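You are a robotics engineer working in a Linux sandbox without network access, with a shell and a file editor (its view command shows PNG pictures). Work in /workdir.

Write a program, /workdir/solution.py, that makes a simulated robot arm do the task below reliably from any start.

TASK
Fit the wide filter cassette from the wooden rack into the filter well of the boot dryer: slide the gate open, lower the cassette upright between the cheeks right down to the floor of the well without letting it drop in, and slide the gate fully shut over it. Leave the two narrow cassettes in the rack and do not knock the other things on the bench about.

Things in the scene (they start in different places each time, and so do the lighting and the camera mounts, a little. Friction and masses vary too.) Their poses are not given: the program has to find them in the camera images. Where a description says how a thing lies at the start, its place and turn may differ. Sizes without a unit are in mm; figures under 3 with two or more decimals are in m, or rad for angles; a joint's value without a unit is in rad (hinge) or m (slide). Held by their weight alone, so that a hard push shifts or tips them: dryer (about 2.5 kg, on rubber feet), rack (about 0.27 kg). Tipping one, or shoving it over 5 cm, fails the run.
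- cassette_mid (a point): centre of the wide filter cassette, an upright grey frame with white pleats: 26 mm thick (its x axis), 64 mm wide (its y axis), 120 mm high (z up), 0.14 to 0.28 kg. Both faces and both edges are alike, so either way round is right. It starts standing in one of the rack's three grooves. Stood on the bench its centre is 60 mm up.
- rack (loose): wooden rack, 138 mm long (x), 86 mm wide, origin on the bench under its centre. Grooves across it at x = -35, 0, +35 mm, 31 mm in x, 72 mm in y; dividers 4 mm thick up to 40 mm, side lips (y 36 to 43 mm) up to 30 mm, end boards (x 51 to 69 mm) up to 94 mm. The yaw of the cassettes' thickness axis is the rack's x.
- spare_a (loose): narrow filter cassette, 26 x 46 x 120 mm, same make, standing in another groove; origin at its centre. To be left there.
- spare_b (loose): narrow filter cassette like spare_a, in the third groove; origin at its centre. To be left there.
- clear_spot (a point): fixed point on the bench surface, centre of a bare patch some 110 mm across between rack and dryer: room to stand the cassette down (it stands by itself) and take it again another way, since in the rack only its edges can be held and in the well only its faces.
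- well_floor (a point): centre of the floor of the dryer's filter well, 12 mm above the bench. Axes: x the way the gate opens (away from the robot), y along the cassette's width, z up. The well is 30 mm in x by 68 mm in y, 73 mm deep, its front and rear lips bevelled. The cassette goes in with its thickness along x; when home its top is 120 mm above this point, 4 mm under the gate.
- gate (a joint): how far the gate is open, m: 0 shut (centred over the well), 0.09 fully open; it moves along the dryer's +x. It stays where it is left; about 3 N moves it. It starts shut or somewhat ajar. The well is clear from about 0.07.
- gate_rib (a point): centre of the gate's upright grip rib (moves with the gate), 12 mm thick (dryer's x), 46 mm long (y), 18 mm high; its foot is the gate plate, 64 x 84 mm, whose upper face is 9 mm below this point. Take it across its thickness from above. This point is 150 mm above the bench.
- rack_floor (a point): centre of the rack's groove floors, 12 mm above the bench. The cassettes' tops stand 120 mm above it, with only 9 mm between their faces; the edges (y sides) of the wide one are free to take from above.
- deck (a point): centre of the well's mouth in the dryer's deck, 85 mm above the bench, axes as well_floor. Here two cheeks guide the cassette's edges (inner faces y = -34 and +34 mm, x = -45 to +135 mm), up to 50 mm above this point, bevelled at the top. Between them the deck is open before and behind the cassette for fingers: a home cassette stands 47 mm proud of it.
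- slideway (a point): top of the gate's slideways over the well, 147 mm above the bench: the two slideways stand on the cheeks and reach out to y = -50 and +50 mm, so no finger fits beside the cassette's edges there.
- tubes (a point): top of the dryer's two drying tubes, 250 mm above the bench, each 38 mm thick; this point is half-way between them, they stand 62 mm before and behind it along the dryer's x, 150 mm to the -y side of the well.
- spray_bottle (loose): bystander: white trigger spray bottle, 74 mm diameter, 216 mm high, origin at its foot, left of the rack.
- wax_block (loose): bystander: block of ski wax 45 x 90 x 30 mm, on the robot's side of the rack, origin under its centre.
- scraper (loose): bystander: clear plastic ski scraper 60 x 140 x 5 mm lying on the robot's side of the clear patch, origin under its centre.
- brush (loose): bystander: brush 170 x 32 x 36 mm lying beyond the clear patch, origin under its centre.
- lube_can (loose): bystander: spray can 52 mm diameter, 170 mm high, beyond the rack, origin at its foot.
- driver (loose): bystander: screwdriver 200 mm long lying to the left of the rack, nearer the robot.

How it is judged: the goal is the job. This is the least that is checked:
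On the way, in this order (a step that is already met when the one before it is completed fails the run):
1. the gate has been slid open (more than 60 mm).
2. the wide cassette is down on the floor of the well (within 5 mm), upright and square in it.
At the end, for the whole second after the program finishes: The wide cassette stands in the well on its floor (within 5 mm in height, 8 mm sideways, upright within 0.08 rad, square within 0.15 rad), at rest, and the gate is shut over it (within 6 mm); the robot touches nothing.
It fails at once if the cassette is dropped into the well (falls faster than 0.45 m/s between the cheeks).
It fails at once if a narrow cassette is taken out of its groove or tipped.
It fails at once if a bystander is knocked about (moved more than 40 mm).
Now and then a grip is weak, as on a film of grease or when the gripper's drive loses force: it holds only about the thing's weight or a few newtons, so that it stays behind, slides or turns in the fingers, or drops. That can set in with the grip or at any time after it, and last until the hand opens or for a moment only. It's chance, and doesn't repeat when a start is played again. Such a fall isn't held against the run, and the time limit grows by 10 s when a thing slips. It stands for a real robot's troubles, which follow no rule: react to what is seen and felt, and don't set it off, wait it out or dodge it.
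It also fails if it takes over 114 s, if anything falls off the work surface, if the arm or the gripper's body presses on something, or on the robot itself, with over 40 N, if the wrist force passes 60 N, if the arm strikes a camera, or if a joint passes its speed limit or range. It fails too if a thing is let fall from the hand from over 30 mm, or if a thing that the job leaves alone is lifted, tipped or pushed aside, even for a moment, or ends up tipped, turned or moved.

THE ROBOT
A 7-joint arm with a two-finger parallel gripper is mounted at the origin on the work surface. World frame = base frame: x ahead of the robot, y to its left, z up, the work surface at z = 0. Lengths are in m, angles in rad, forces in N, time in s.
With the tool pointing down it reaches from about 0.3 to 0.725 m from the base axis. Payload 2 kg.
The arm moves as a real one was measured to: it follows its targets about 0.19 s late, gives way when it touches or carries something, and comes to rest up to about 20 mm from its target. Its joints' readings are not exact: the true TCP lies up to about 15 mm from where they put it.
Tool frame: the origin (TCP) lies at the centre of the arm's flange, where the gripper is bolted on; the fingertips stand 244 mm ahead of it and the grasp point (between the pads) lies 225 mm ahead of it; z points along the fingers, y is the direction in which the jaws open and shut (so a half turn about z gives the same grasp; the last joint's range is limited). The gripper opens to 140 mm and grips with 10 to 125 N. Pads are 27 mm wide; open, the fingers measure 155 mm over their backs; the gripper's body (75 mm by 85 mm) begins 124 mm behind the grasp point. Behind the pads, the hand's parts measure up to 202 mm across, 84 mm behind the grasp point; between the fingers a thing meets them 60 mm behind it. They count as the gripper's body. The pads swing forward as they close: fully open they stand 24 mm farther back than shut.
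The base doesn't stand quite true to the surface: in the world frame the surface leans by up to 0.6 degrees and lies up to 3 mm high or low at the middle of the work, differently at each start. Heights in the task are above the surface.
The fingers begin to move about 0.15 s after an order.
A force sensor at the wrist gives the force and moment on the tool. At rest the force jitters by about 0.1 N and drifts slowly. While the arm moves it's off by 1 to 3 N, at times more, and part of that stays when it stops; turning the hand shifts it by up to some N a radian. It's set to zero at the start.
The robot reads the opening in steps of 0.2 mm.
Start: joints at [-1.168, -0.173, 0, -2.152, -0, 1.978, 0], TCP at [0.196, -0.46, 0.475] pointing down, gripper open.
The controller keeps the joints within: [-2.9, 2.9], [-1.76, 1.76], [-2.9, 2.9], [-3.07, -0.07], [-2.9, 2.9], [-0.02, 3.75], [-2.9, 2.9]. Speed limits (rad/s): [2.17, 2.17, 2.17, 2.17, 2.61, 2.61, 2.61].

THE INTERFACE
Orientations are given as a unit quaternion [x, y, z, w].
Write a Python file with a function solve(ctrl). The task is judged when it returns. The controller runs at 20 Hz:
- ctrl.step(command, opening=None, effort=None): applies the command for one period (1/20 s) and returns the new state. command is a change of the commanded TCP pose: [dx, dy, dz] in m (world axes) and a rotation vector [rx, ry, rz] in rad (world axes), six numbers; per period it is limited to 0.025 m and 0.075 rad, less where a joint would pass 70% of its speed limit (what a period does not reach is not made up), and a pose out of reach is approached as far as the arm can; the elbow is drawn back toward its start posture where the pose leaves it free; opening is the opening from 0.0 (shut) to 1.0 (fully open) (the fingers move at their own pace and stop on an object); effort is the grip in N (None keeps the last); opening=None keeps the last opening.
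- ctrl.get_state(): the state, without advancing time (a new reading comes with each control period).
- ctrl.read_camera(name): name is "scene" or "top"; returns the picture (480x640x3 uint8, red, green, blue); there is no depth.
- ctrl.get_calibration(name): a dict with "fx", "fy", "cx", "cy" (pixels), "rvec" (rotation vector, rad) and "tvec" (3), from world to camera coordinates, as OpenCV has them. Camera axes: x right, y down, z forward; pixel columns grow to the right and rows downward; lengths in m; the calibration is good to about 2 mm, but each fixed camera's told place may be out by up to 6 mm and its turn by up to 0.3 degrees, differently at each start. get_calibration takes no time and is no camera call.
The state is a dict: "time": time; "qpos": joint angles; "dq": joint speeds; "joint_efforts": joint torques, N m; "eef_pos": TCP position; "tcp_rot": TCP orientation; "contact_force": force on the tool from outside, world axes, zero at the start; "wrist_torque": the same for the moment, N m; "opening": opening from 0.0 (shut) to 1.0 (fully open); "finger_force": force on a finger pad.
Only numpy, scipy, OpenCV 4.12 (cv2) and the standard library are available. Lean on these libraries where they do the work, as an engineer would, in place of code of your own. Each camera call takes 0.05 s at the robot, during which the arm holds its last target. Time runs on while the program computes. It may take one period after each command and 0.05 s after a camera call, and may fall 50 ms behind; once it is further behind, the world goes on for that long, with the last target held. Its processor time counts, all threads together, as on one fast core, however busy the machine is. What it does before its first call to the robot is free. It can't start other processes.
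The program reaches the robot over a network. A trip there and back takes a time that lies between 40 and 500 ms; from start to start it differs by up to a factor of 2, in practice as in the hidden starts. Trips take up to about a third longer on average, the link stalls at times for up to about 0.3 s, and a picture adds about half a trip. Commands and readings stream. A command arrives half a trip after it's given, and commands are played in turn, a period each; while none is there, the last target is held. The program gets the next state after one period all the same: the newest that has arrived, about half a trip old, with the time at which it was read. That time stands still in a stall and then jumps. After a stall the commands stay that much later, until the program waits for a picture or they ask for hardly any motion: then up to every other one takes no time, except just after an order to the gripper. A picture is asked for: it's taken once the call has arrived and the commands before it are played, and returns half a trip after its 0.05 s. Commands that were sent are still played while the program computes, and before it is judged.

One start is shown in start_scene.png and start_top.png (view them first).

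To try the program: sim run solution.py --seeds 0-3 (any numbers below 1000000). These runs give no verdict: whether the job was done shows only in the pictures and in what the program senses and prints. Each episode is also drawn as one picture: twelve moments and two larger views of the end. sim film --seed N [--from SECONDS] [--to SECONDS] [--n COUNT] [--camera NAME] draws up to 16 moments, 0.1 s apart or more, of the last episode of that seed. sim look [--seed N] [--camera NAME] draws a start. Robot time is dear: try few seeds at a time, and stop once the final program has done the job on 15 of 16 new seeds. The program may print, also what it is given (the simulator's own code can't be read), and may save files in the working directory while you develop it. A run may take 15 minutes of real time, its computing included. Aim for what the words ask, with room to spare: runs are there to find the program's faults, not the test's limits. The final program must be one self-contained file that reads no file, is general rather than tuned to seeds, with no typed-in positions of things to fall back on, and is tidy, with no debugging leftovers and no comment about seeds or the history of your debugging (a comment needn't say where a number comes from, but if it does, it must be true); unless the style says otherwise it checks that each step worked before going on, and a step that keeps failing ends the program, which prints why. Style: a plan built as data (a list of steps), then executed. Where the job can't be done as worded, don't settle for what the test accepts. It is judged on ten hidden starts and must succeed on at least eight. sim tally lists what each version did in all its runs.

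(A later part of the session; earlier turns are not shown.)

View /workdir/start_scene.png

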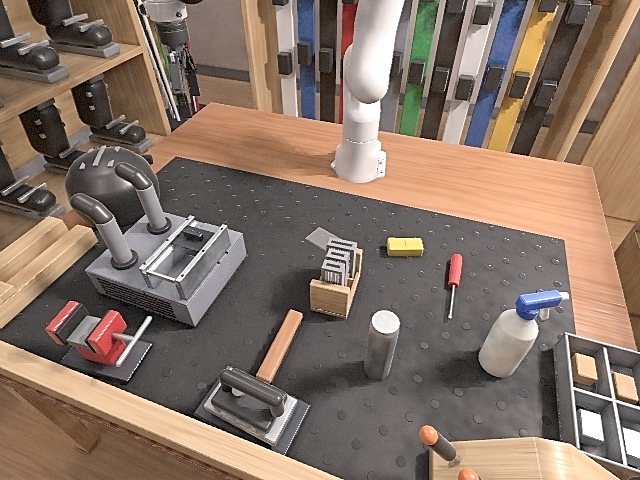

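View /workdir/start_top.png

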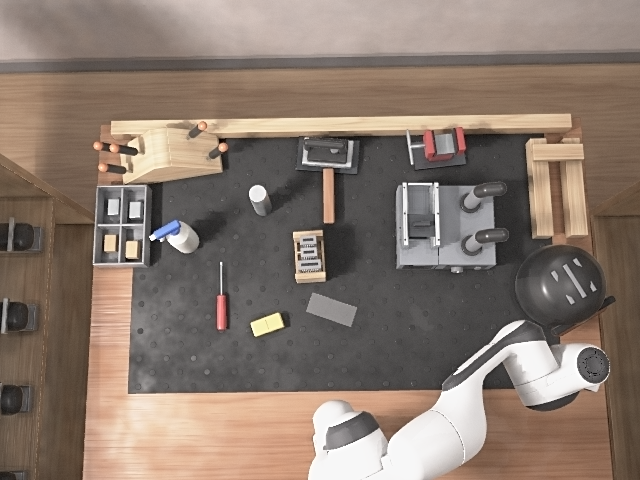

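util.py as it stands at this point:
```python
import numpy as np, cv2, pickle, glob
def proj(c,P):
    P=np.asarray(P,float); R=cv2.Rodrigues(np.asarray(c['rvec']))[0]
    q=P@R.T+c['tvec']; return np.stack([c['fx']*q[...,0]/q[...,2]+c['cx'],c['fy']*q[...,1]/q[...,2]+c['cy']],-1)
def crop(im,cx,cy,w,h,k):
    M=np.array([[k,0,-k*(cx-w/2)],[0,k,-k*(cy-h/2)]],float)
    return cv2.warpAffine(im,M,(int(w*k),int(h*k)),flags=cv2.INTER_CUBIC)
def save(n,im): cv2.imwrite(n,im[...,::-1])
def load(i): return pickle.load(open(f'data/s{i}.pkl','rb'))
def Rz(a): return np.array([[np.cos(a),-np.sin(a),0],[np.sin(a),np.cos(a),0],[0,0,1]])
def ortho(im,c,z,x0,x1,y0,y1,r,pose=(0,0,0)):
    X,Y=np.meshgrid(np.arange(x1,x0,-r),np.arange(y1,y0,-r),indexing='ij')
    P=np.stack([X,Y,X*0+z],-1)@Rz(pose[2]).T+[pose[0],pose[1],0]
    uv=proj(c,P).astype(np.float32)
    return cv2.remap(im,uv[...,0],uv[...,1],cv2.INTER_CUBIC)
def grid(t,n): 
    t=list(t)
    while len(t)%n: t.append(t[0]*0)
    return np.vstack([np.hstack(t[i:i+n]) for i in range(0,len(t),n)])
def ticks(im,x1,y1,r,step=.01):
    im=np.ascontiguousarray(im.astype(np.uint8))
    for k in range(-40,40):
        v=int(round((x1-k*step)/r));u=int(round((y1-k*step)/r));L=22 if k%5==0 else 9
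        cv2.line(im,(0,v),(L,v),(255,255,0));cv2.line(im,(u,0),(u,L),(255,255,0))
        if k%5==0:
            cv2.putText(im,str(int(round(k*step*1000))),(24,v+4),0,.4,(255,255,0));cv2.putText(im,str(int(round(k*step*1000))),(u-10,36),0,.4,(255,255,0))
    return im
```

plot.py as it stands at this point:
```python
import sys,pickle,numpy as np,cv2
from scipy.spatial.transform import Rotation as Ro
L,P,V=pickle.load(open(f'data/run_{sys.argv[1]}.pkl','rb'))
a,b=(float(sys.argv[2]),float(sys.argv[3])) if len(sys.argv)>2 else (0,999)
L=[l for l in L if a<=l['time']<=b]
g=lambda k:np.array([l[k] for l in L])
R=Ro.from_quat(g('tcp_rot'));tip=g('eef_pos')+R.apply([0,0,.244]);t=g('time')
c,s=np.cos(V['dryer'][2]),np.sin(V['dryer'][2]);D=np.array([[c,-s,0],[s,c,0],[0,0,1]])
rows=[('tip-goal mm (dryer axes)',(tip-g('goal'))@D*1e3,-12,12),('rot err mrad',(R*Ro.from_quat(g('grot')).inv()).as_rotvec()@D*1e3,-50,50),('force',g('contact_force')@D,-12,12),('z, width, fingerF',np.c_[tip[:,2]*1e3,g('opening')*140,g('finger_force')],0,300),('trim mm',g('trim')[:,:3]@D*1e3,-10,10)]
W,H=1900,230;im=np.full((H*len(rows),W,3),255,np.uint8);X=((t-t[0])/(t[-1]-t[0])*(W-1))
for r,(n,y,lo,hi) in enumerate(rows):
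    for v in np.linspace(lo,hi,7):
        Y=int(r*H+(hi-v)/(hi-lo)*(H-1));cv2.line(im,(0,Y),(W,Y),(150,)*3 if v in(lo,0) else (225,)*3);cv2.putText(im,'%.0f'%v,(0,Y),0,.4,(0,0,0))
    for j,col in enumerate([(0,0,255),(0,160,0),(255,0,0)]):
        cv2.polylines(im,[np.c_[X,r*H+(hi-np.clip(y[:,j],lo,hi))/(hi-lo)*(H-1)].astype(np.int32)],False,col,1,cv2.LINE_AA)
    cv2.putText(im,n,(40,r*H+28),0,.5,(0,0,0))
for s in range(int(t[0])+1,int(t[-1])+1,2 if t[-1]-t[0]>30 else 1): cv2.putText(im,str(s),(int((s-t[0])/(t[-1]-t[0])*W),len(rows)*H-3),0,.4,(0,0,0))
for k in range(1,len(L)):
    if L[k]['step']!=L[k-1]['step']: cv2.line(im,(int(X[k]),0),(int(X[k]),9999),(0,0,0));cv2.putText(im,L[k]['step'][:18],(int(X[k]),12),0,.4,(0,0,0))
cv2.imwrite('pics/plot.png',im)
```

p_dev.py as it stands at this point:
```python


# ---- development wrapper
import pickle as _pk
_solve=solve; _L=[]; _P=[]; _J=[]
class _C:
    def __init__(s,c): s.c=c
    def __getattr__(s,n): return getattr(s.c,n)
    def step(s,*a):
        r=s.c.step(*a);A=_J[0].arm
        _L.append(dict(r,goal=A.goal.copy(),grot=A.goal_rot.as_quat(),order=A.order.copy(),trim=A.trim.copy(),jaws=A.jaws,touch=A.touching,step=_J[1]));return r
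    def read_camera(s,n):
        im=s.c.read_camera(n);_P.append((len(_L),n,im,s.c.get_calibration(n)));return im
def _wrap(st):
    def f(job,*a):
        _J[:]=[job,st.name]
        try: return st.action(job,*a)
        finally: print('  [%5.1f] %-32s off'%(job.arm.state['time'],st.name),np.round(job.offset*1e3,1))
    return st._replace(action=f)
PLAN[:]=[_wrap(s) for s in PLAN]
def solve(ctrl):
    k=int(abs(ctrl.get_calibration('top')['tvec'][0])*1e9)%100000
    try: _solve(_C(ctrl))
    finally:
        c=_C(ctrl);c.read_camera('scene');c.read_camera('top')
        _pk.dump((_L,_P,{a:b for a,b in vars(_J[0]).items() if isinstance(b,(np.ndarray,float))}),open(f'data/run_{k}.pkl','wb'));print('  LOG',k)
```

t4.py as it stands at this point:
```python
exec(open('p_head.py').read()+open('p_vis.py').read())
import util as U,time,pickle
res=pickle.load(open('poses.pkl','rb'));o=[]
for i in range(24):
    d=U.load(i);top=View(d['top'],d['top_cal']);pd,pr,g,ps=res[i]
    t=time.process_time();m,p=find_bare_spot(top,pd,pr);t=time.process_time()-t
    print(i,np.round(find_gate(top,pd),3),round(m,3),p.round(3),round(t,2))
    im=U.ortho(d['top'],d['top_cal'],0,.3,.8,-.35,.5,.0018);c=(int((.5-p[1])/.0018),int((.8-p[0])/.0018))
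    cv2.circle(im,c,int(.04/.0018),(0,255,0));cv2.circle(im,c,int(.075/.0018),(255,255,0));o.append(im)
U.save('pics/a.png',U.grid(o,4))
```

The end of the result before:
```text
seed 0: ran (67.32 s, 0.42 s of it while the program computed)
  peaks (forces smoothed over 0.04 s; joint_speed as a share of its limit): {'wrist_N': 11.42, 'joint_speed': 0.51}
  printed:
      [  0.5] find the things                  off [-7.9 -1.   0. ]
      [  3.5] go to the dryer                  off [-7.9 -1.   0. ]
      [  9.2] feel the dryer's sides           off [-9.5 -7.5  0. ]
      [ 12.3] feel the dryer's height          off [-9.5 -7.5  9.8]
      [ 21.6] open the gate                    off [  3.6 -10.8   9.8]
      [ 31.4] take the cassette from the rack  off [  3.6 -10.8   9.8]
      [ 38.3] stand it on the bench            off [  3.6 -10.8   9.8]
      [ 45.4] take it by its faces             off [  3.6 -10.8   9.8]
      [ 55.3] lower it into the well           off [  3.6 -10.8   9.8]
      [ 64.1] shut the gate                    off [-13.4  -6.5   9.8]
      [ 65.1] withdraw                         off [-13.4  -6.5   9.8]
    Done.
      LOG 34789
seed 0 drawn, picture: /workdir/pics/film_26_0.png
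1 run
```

```bash
cd /workdir; python3 plot.py 34789
```

View /workdir/pics/film_26_0.png

View /workdir/pics/plot.png

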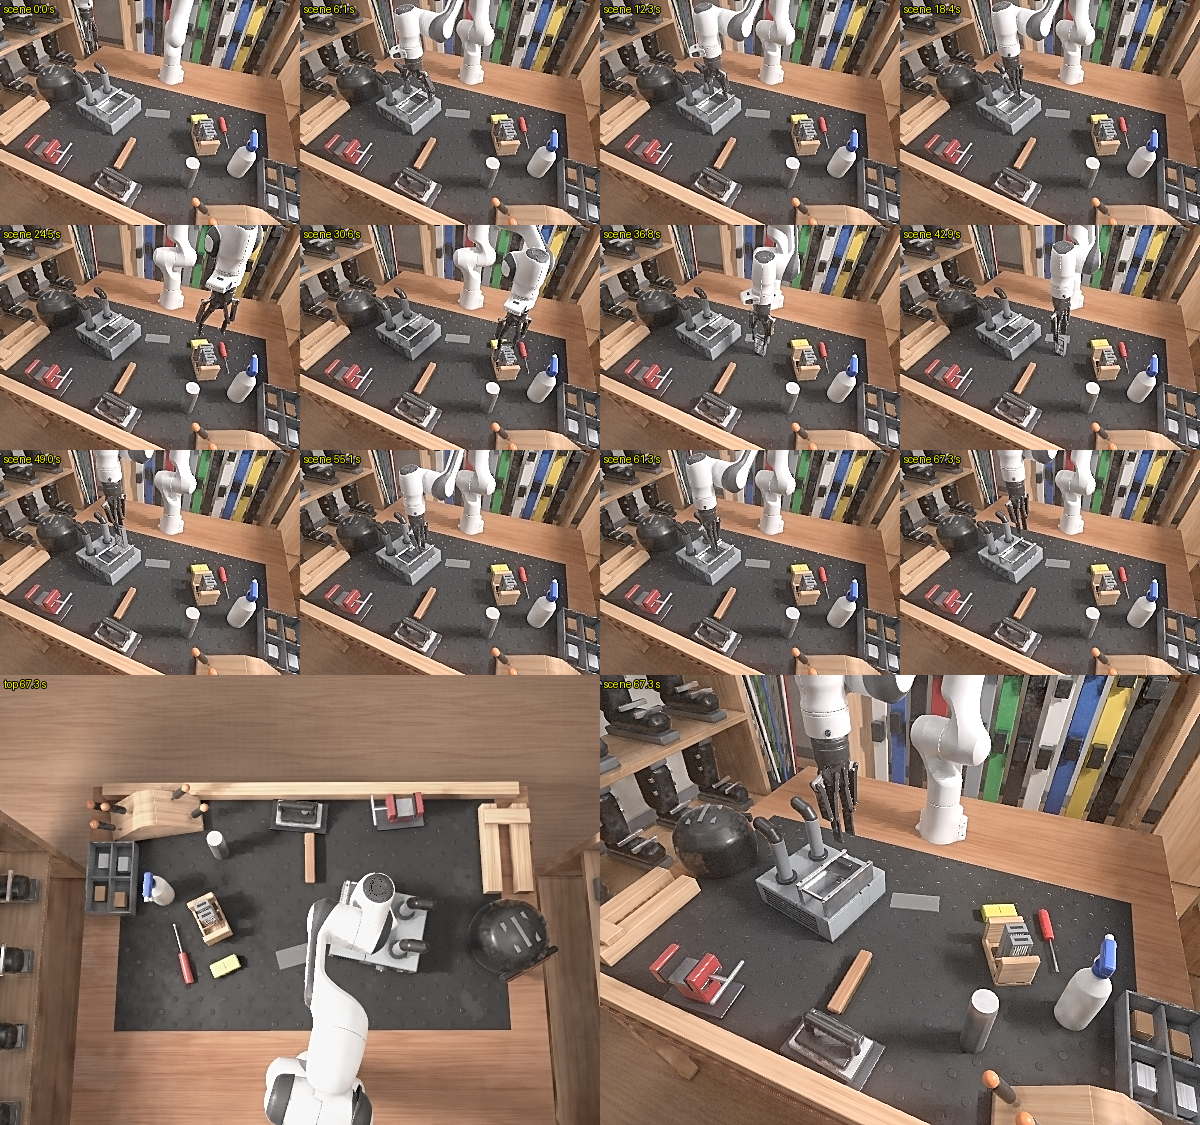

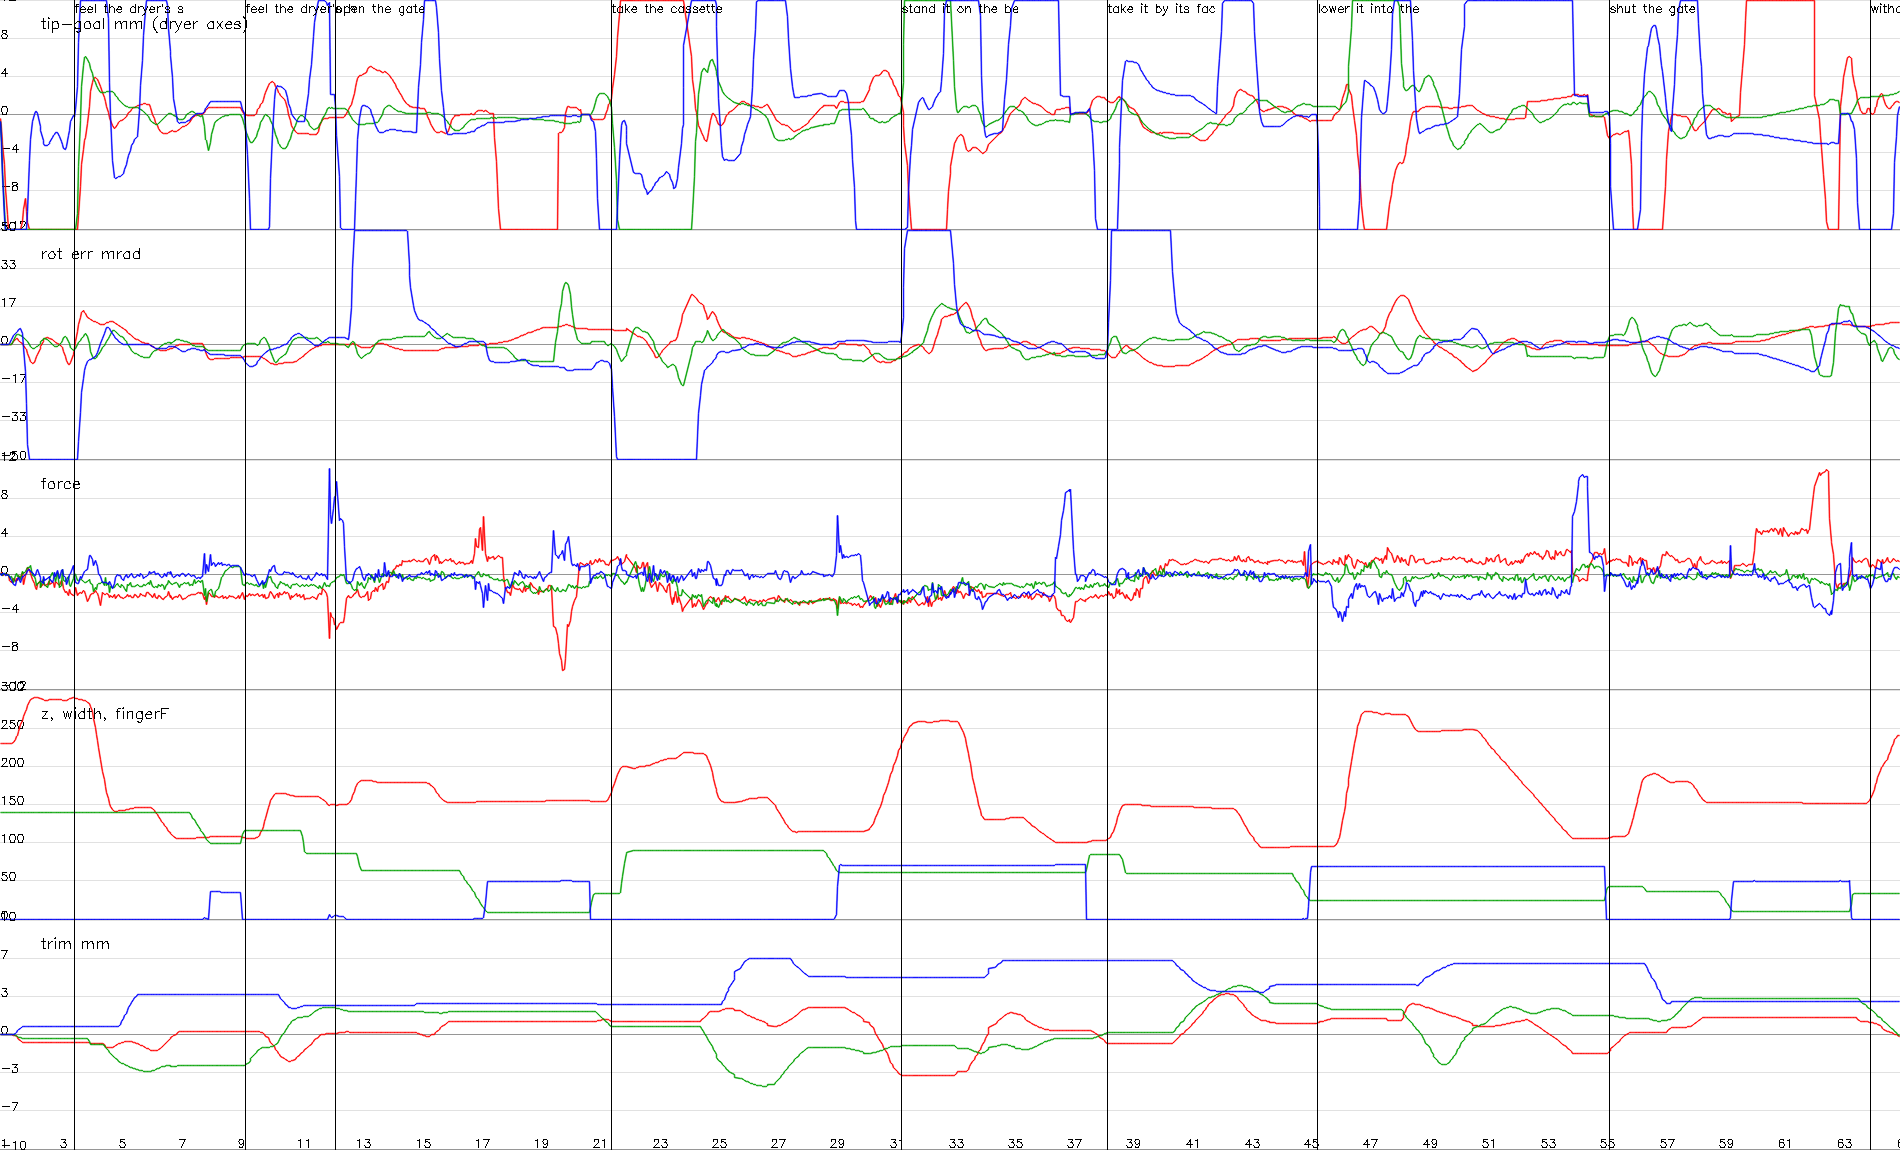

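```bash
cd /workdir; cat > dump.py <<'E'
import sys,pickle,numpy as np
from scipy.spatial.transform import Rotation as Ro
L,P,V=pickle.load(open(f'data/run_{sys.argv[1]}.pkl','rb'))
np.set_printoptions(precision=1,suppress=True,linewidth=200,sign=' ')
c,s=np.cos(V['dryer'][2]),np.sin(V['dryer'][2]);D=np.array([[c,-s,0],[s,c,0],[0,0,1]]);o=np.r_[V['dryer'][:2],0]
n=int(sys.argv[4]) if len(sys.argv)>4 else 1
for l in L[::n]:
    if float(sys.argv[2])<=l['time']<=float(sys.argv[3]):
        R=Ro.from_quat(l['tcp_rot']);tip=l['eef_pos']+R.apply([0,0,.244])
        print('%.2f'%l['time'],'goal',(l['goal']-o)@D*1e3,'tip',(tip-o)@D*1e3,'rot',(R*Ro.from_quat(l['grot']).inv()).as_rotvec()@D*1e3,'F',l['contact_force']@D,'M',np.round(l['wrist_torque']@D*100),'w %.1f ff %.0f'%(l['opening']*140,l['finger_force']))
E
python3 dump.py 34789 16.6 21 2; echo; python3 dump.py 34789 59 64 2; sim film --seed 0 --from 59 --to 64 --n 8
cat > fin.py <<'E'
exec(open('solution.py').read())
import util as U,pickle,sys
o=[]
for k in sys.argv[1:]:
    L,P,V=pickle.load(open(f'data/run_{k}.pkl','rb'))
    g=lambda n:[p for p in P if p[1]==n]
    s0,s1,t0,t1=[View(*p[2:]) for p in(g('scene')[0],g('scene')[-1],g('top')[0],g('top')[-1])]
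    c=s0.pixels(place(V['dryer'],[.03,0,.12]));r=s0.pixels(place(V['rack'],[0,0,.08]))
    o+= [U.crop(g('scene')[j][2],*c,130,110,3.6) for j in(0,-1)]+[U.crop(g('scene')[j][2],*r,130,110,3.6) for j in(0,-1)]
U.save('pics/a.png',U.grid(o,4))
E
python3 fin.py 34789
```

View /workdir/pics/a.png

```text
16.68 goal [ 12.4  -9.6 154.8] tip [ 12.4 -10.7 152.8] rot [-0.9  2.8  0.3] F [ 1.  -0.2 -0.3] M [  5. -12.   0.] w 52.2 ff 0
16.78 goal [ 12.4  -9.6 154.8] tip [ 12.4 -10.4 152.9] rot [-0.7  2.7  0.9] F [ 1.1 -0.3 -0.2] M [  6. -11.  -0.] w 46.7 ff 0
16.90 goal [ 12.4  -9.6 154.8] tip [ 12.5 -10.1 153. ] rot [-0.6  2.5  1.3] F [ 1.4 -0.1 -0.1] M [  5. -12.   0.] w 40.1 ff 0
17.00 goal [ 12.5  -9.6 154.8] tip [ 12.5 -10.1 153. ] rot [-0.4  2.4  1.3] F [ 2.2 -0.3 -0.3] M [  9. -45.  -2.] w 34.2 ff 0
17.09 goal [ 12.5  -9.6 154.8] tip [ 12.9 -10.  153.3] rot [-0.3  1.3  1.3] F [ 2.9 -0.  -0.7] M [ 10. -79.  -3.] w 28.5 ff 1
17.18 goal [ 12.8  -9.6 154.8] tip [ 13.2 -10.  153.4] rot [-0.2  0.4  1.4] F [ 4.7  0.1 -0.7] M [  13. -108.   -2.] w 23.3 ff 1
17.29 goal [ 13.   -9.6 154.8] tip [ 13.5 -10.  153.6] rot [-0.1 -0.4  1.4] F [ 2.5 -0.2 -2. ] M [ 17. -69.  -4.] w 16.4 ff 1
17.39 goal [ 13.2  -9.6 154.8] tip [ 13.6 -10.  153.8] rot [ 0.1 -0.9  0.6] F [ 2.2 -0.1 -1.2] M [ 16. -32. -33.] w 10.9 ff 20
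17.48 goal [ 13.4  -9.6 154.8] tip [ 13.6  -9.9 153.9] rot [ 0.2 -1.3 -5.8] F [ 1.9 -0.  -1. ] M [ 20. -32. -27.] w 9.1 ff 49
17.59 goal [ 13.5  -9.6 154.8] tip [ 13.6  -9.9 153.9] rot [ 0.3 -1.2 -7.3] F [ 1.8 -0.3 -1.7] M [ 15. -35. -20.] w 9.1 ff 49
17.68 goal [ 16.   -9.6 154.8] tip [ 13.6  -9.9 153.9] rot [ 0.4 -1.3 -7.7] F [ 1.5 -0.5 -1.9] M [ 14. -36. -18.] w 9.1 ff 49
17.77 goal [ 21.   -9.6 154.8] tip [ 13.6  -9.9 154. ] rot [ 0.6 -1.3 -7.8] F [ 1.9 -0.5 -2. ] M [ 13. -37. -18.] w 9.1 ff 49
17.88 goal [ 26.   -9.6 154.8] tip [ 13.6  -9.9 154. ] rot [ 0.8 -1.3 -7.9] F [ 1.8 -0.6 -2.3] M [ 11. -39. -18.] w 9.1 ff 49
17.99 goal [ 30.9  -9.6 154.8] tip [ 13.8  -9.9 154. ] rot [ 1.1 -1.5 -7.9] F [-0.1 -0.7 -3. ] M [ -2.  18. -18.] w 9.1 ff 49
18.08 goal [ 35.9  -9.6 154.8] tip [ 15.   -9.9 154. ] rot [ 1.3 -1.8 -7.9] F [-1.5 -0.5 -1.5] M [ -4.  78. -18.] w 9.1 ff 49
18.20 goal [ 40.8  -9.6 154.8] tip [ 18.9  -9.9 154.1] rot [ 1.8 -2.9 -7.7] F [-1.9 -1.2 -1.5] M [-11.  84. -19.] w 9.1 ff 49
18.29 goal [ 45.8  -9.6 154.8] tip [ 23.3  -9.9 154.1] rot [ 2.2 -4.2 -7.5] F [-1.  -0.8 -0.6] M [-17.  86. -20.] w 9.1 ff 49
18.38 goal [ 50.7  -9.6 154.8] tip [ 28.   -9.9 154.1] rot [ 2.6 -5.7 -7.2] F [-1.5 -0.7  0.2] M [-23.  90. -22.] w 9.1 ff 49
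18.50 goal [ 55.7  -9.6 154.8] tip [ 34.7  -9.9 154.2] rot [ 3.3 -6.8 -6.9] F [-1.6 -1.2 -0.1] M [-30.  92. -23.] w 9.1 ff 49
18.59 goal [ 60.6  -9.6 154.8] tip [ 39.4 -10.  154.2] rot [ 3.7 -6.9 -6.7] F [-1.8 -0.8  0.1] M [-34.  93. -25.] w 9.1 ff 49
18.70 goal [ 65.6  -9.6 154.8] tip [ 44.9 -10.  154.3] rot [ 4.3 -7.  -6.5] F [-1.3 -1.1 -0.4] M [-39.  94. -27.] w 9.1 ff 49
18.77 goal [ 70.5  -9.6 154.8] tip [ 48.6 -10.  154.3] rot [ 4.7 -7.  -7.1] F [-1.4 -1.2 -0.1] M [-50.  93. -20.] w 9.1 ff 49
18.86 goal [ 75.5  -9.6 154.8] tip [ 52.8 -10.  154.3] rot [ 5.1 -7.2 -8.3] F [-1.4 -1.1 -0.2] M [-58.  92. -16.] w 9.1 ff 49
18.99 goal [ 80.5  -9.6 154.8] tip [ 59.5 -10.  154.4] rot [ 5.8 -7.3 -9. ] F [-1.3 -2.  -0.4] M [-64.  93. -12.] w 9.1 ff 49
19.07 goal [ 85.4  -9.6 154.8] tip [ 63.6 -10.1 154.4] rot [ 6.1 -7.4 -9.2] F [-1.5 -2.  -0.4] M [-67.  93. -12.] w 9.1 ff 49
19.18 goal [ 90.4  -9.6 154.8] tip [ 69.  -10.1 154.5] rot [ 6.6 -7.4 -9.3] F [-2.1 -1.7  0.1] M [-70.  95. -11.] w 9.1 ff 49
19.25 goal [ 95.3  -9.6 154.8] tip [ 72.3 -10.1 154.5] rot [ 6.9 -7.5 -9.4] F [-1.8 -1.5  0. ] M [-73.  94. -11.] w 9.1 ff 49
19.39 goal [100.3  -9.6 154.8] tip [ 79.3 -10.2 154.6] rot [ 7.3 -7.5 -9.5] F [-1.6 -1.7 -0.3] M [-76.  94. -12.] w 9.1 ff 49
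19.48 goal [105.2  -9.6 154.8] tip [ 83.9 -10.2 154.6] rot [ 7.4 -7.5 -9.6] F [-1.6 -1.6 -0.1] M [-76.  94. -13.] w 9.1 ff 49
19.57 goal [110.2  -9.6 154.8] tip [ 88.  -10.2 154.7] rot [ 7.3 -7.6 -9.6] F [-1.1 -1.6  0.2] M [-76.  94. -12.] w 9.1 ff 49
19.68 goal [115.1  -9.6 154.8] tip [ 93.7 -10.2 154.7] rot [ 7.3 -7.4 -9.6] F [-5.5 -1.6  4.6] M [-77. 251.  -6.] w 9.1 ff 50
19.80 goal [120.1  -9.6 154.8] tip [ 93.6 -10.3 154.7] rot [ 7.6  5.8 -9.8] F [-6.4 -1.4  1.9] M [-74. 223.  -8.] w 9.1 ff 49
19.89 goal [ 95.6  -9.6 154.8] tip [ 93.7 -10.4 154.7] rot [ 7.8 13.8 -9.9] F [-8.2 -1.8  2. ] M [-71. 263.  -7.] w 9.1 ff 50
20.00 goal [ 95.6  -9.6 154.8] tip [ 93.8 -10.4 154.7] rot [  8.2  23.  -10. ] F [-10.   -1.6   2.5] M [-67. 314.  -3.] w 9.1 ff 50
20.10 goal [ 95.6  -9.6 154.8] tip [ 95.7 -10.5 154.7] rot [  8.5  27.  -11. ] F [-8.8 -1.7  3.1] M [-60. 289. -16.] w 9.1 ff 51
20.19 goal [ 95.6  -9.6 154.8] tip [ 96.5 -10.5 154.6] rot [  8.5  25.8 -11.4] F [-5.4 -1.   4. ] M [-43. 178. -21.] w 9.1 ff 51
20.29 goal [ 95.6  -9.6 154.8] tip [ 96.4 -10.5 154.6] rot [  7.9  16.6 -11.3] F [-3.9 -1.3  1.3] M [-54. 120. -26.] w 9.1 ff 50
20.39 goal [ 95.6  -9.6 154.8] tip [ 96.4 -10.4 154.7] rot [  7.3   7.2 -11.1] F [-2.8 -1.5  1.1] M [-60. 101. -29.] w 9.1 ff 49
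20.50 goal [ 95.6  -9.6 154.8] tip [ 96.3 -10.3 154.6] rot [  7.    2.1 -11. ] F [-1.2 -1.4  1.1] M [-61.  71. -30.] w 9.1 ff 49
20.59 goal [ 95.6  -9.6 154.8] tip [ 96.1 -10.4 154.6] rot [  6.9   0.8 -11. ] F [ 1.3 -1.3  0.8] M [-60.  -2. -32.] w 9.1 ff 49
20.70 goal [ 96.1 -10.4 154.6] tip [ 96.1 -10.3 154.6] rot [  6.8   0.4 -11. ] F [ 1.  -1.2  0.8] M [-59.  -1. -32.] w 9.1 ff 49
20.80 goal [ 96.1 -10.4 154.6] tip [ 96.1 -10.4 154.6] rot [  6.8   0.3 -11. ] F [ 1.2 -1.3  0.9] M [-58.  -0. -32.] w 9.1 ff 49
20.90 goal [ 96.1 -10.4 154.6] tip [ 96.1 -10.4 154.6] rot [  6.7   0.3 -11. ] F [ 1.1 -0.8  0.9] M [-41.  -1. -31.] w 9.1 ff 49
20.97 goal [ 96.1 -10.4 154.6] tip [ 95.7 -10.3 154. ] rot [  6.7   1.1 -10.8] F [ 1.1 -0.4 -0.6] M [ 8.  1. -2.] w 21.2 ff 0

59.10 goal [ 96.4  -9.6 154.8] tip [ 96.9  -9.5 152.6] rot [ 0.6  4.1 -2.6] F [ 1.2 -0.2 -0.1] M [  6. -13.   0.] w 33.7 ff 0
59.17 goal [ 96.7  -9.6 154.8] tip [ 96.9  -9.7 152.6] rot [ 0.5  4.  -2.9] F [ 1.2  0.  -0.1] M [  5. -13.   1.] w 30.1 ff 0
59.29 goal [ 96.8  -9.6 154.8] tip [ 96.9  -9.9 152.5] rot [ 0.5  4.  -3.2] F [ 1.1 -0.  -0.2] M [  5. -13.   0.] w 22.1 ff 0
59.39 goal [ 96.8  -9.6 154.8] tip [ 96.9  -9.9 152.5] rot [ 0.6  4.  -3.2] F [ 1.4  0.  -0.2] M [  5. -13.   0.] w 16.2 ff 0
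59.49 goal [ 96.9  -9.6 154.8] tip [ 96.2  -9.9 152.7] rot [ 0.6  4.5 -3.2] F [-0.1 -0.1  0.5] M [  6.  27. -38.] w 10.7 ff 24
59.59 goal [ 96.5  -9.6 154.8] tip [ 96.1  -9.9 152.8] rot [ 1.   3.6 -3.8] F [ 1.   0.4  0. ] M [ 22. -15. -59.] w 9.3 ff 50
59.68 goal [ 96.3  -9.6 154.8] tip [ 96.1  -9.9 152.8] rot [ 1.2  3.6 -4. ] F [ 0.9  0.5  0.1] M [ 19. -15. -58.] w 9.3 ff 50
59.79 goal [ 93.7  -9.6 154.8] tip [ 96.1  -9.9 152.8] rot [ 1.2  3.6 -4. ] F [ 0.9  0.4  0. ] M [ 16. -14. -59.] w 9.3 ff 50
59.90 goal [ 88.7  -9.6 154.8] tip [ 96.1  -9.9 152.8] rot [ 1.2  3.6 -3.9] F [ 1.   0.2  0. ] M [ 16. -14. -59.] w 9.3 ff 50
59.98 goal [ 83.7  -9.6 154.8] tip [ 96.1  -9.9 152.8] rot [ 1.2  3.6 -3.9] F [ 0.9  0.4  0. ] M [ 16. -15. -59.] w 9.3 ff 50
60.09 goal [ 78.7  -9.6 154.8] tip [ 96.1  -9.9 152.8] rot [ 1.2  3.6 -4. ] F [ 1.1  0.4  0. ] M [ 14. -15. -58.] w 9.3 ff 50
60.19 goal [ 73.7  -9.6 154.8] tip [ 96.1  -9.9 152.8] rot [ 1.2  3.6 -4. ] F [ 1.   0.4 -0. ] M [ 14. -14. -59.] w 9.3 ff 50
60.29 goal [ 68.7  -9.6 154.8] tip [ 95.4  -9.9 152.7] rot [ 1.3  4.1 -4. ] F [ 4.1  0.6  0.2] M [  18. -125.  -62.] w 9.3 ff 50
60.38 goal [ 63.7  -9.6 154.8] tip [ 93.8  -9.9 152.7] rot [ 1.4  4.3 -4.1] F [ 4.4  0.6 -0.4] M [  19. -126.  -59.] w 9.3 ff 50
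60.48 goal [ 58.7  -9.6 154.8] tip [ 90.9  -9.8 152.7] rot [ 1.6  4.2 -4.4] F [ 4.2  0.5 -0.3] M [  19. -129.  -60.] w 9.3 ff 50
60.59 goal [ 53.7  -9.6 154.8] tip [ 85.9  -9.8 152.6] rot [ 2.   4.2 -4.7] F [ 4.5 -0.1 -0.6] M [  17. -131.  -57.] w 9.3 ff 50
60.68 goal [ 48.7  -9.6 154.8] tip [ 81.3  -9.7 152.6] rot [ 2.3  4.4 -5.1] F [ 4.6  0.1 -0.3] M [  17. -131.  -57.] w 9.3 ff 50
60.79 goal [ 43.7  -9.6 154.8] tip [ 75.8  -9.7 152.5] rot [ 2.7  4.7 -5.5] F [ 4.7  0.4 -0.7] M [  17. -133.  -55.] w 9.3 ff 49
60.89 goal [ 38.7  -9.6 154.8] tip [ 70.6  -9.6 152.5] rot [ 3.1  5.  -5.9] F [ 4.5  0.2 -0.4] M [  14. -132.  -54.] w 9.3 ff 49
60.97 goal [ 33.7  -9.6 154.8] tip [ 66.7  -9.5 152.4] rot [ 3.4  5.2 -6.2] F [ 4.8  0.3 -0.4] M [  13. -135.  -53.] w 9.3 ff 49
61.08 goal [ 28.7  -9.6 154.8] tip [ 61.1  -9.5 152.4] rot [ 3.8  5.4 -6.6] F [ 4.2 -0.1 -1. ] M [   9. -133.  -51.] w 9.3 ff 49
61.18 goal [ 23.7  -9.6 154.8] tip [ 55.6  -9.4 152.3] rot [ 4.2  5.5 -7.1] F [ 4.   0.  -0.9] M [   8. -134.  -49.] w 9.3 ff 49
61.28 goal [ 18.7  -9.6 154.8] tip [ 50.5  -9.3 152.3] rot [ 4.6  5.7 -7.5] F [ 4.5  0.1 -0.8] M [   4. -135.  -47.] w 9.3 ff 49
61.39 goal [ 13.7  -9.6 154.8] tip [ 45.   -9.2 152.2] rot [ 5.   5.9 -8. ] F [ 4.  -0.2 -0.5] M [   1. -134.  -45.] w 9.3 ff 49
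61.50 goal [  8.7  -9.6 154.8] tip [ 39.5  -9.2 152.1] rot [ 5.4  6.  -8.4] F [ 4.4 -0.5 -0.9] M [  -2. -134.  -43.] w 9.3 ff 49
61.59 goal [  3.7  -9.6 154.8] tip [ 34.8  -9.1 152.1] rot [ 5.7  6.1 -8.9] F [ 4.2 -0.1 -1.4] M [  -6. -135.  -41.] w 9.3 ff 49
61.69 goal [ -1.3  -9.6 154.8] tip [ 29.7  -9.  152.1] rot [ 6.1  6.3 -9.3] F [ 4.2 -0.1 -1.7] M [ -11. -134.  -39.] w 9.3 ff 49
61.77 goal [ -6.3  -9.6 154.8] tip [ 25.9  -9.  152. ] rot [ 6.4  6.3 -9.6] F [ 4.3 -0.  -1.3] M [ -14. -136.  -37.] w 9.3 ff 49
61.89 goal [-11.3  -9.6 154.8] tip [ 19.5  -8.9 152. ] rot [  6.9   6.5 -10.2] F [ 4.7  0.1 -1.1] M [ -19. -138.  -33.] w 9.3 ff 49
62.00 goal [-16.3  -9.6 154.8] tip [ 14.   -8.8 151.9] rot [  7.3   6.6 -10.7] F [ 4.7 -0.3 -1.4] M [ -24. -138.  -31.] w 9.3 ff 49
62.08 goal [-21.3  -9.6 154.8] tip [ 10.2  -8.7 151.9] rot [  7.6   6.7 -11.1] F [ 4.6 -0.9 -1.2] M [ -28. -139.  -29.] w 9.3 ff 49
62.19 goal [-26.3  -9.6 154.8] tip [  5.3  -8.7 151.8] rot [  7.9   3.9 -11.6] F [ 6.6 -0.4 -2.4] M [ -16. -227.  -27.] w 9.3 ff 49
62.27 goal [-31.3  -9.6 154.8] tip [  5.3  -8.7 151.8] rot [  7.6  -5.4 -11.6] F [ 9.2 -0.4 -3.5] M [ -24. -273.  -28.] w 9.3 ff 49
62.27 goal [  3.3  -9.6 154.8] tip [  5.3  -8.7 151.8] rot [  7.6  -5.4 -11.6] F [ 9.2 -0.4 -3.5] M [ -24. -273.  -28.] w 9.3 ff 49
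62.49 goal [  3.3  -9.6 154.8] tip [  1.   -8.6 151.8] rot [  7.8 -13.5  -6.6] F [10.3 -0.9 -3.2] M [ -44. -279.    3.] w 9.3 ff 49
62.59 goal [  3.3  -9.6 154.8] tip [ -3.   -8.5 151.7] rot [  8.  -13.9  -1.3] F [10.7 -0.9 -3.6] M [ -45. -286.   17.] w 9.3 ff 49
62.70 goal [  3.3  -9.6 154.8] tip [ -8.   -8.3 151.7] rot [  8.3 -14.2   4.3] F [11.1 -1.  -3.9] M [ -44. -290.   28.] w 9.3 ff 49
62.80 goal [  3.3  -9.6 154.8] tip [-12.3  -8.  151.7] rot [  8.6 -13.9   8.5] F [ 5.9 -0.9 -4.3] M [ -41. -157.   34.] w 9.3 ff 49
62.86 goal [  3.3  -9.6 154.8] tip [-12.2  -8.  151.8] rot [  8.6 -13.    9.1] F [ 3.4 -2.1 -4.2] M [-88. -71.  34.] w 9.3 ff 49
63.00 goal [  3.3  -9.6 154.8] tip [-12.1  -8.1 151.8] rot [ 9.2  5.4  9.1] F [-0.8 -1.6  0.2] M [-73.  32.  34.] w 9.3 ff 50
63.10 goal [  3.3  -9.6 154.8] tip [-11.4  -8.1 151.8] rot [  9.3  15.5   9.2] F [-1.1 -1.3  1.1] M [-59.  20.  31.] w 9.3 ff 50
63.19 goal [-11.4  -8.1 151.8] tip [ -9.6  -8.2 151.8] rot [  9.1  17.2   9.5] F [-1.  -1.1 -1. ] M [-51.  14.  27.] w 9.3 ff 50
63.27 goal [-11.4  -8.1 151.8] tip [ -7.5  -8.1 151.8] rot [  8.8  16.8   9.8] F [-0.9 -1.3 -1.3] M [-47.  18.  27.] w 9.3 ff 50
63.39 goal [-11.4  -8.1 151.8] tip [ -5.4  -8.1 151.9] rot [  8.6  16.4  10.2] F [-1.  -0.7 -1. ] M [-42.  14.  25.] w 9.3 ff 50
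63.48 goal [-11.4  -8.1 151.8] tip [ -5.3  -8.  151.8] rot [  8.5  15.8  10.4] F [-0.2 -1.6  1.8] M [-60.  -8.  25.] w 9.3 ff 50
63.58 goal [-11.4  -8.1 151.8] tip [ -7.1  -7.8 151. ] rot [  8.5  13.6   8.3] F [ 1.8 -0.1 -0. ] M [ 18. -17.  -3.] w 31.5 ff 0
63.69 goal [-11.4  -8.1 155.9] tip [ -9.1  -7.  151.3] rot [ 8.2  8.1  7.7] F [ 1.3 -0.7  0. ] M [  2. -13.  -1.] w 34.0 ff 0
63.79 goal [-11.4  -8.1 165.9] tip [-10.5  -6.5 151. ] rot [ 8.   5.9  7.7] F [ 1.4 -0.2 -0.3] M [  4. -11.   0.] w 34.0 ff 0
63.88 goal [-11.4  -8.1 178.5] tip [-11.1  -6.4 150.9] rot [ 7.9  4.9  7.7] F [ 1.3 -0.3 -0.2] M [  4. -12.   0.] w 34.0 ff 0
63.99 goal [-11.4  -8.1 190.2] tip [-11.3  -6.3 151. ] rot [ 7.9  4.3  7.7] F [ 1.7 -0.3 -0.5] M [  3. -16.  -0.] w 34.0 ff 0
picture: /workdir/pics/part_0_0.png
```

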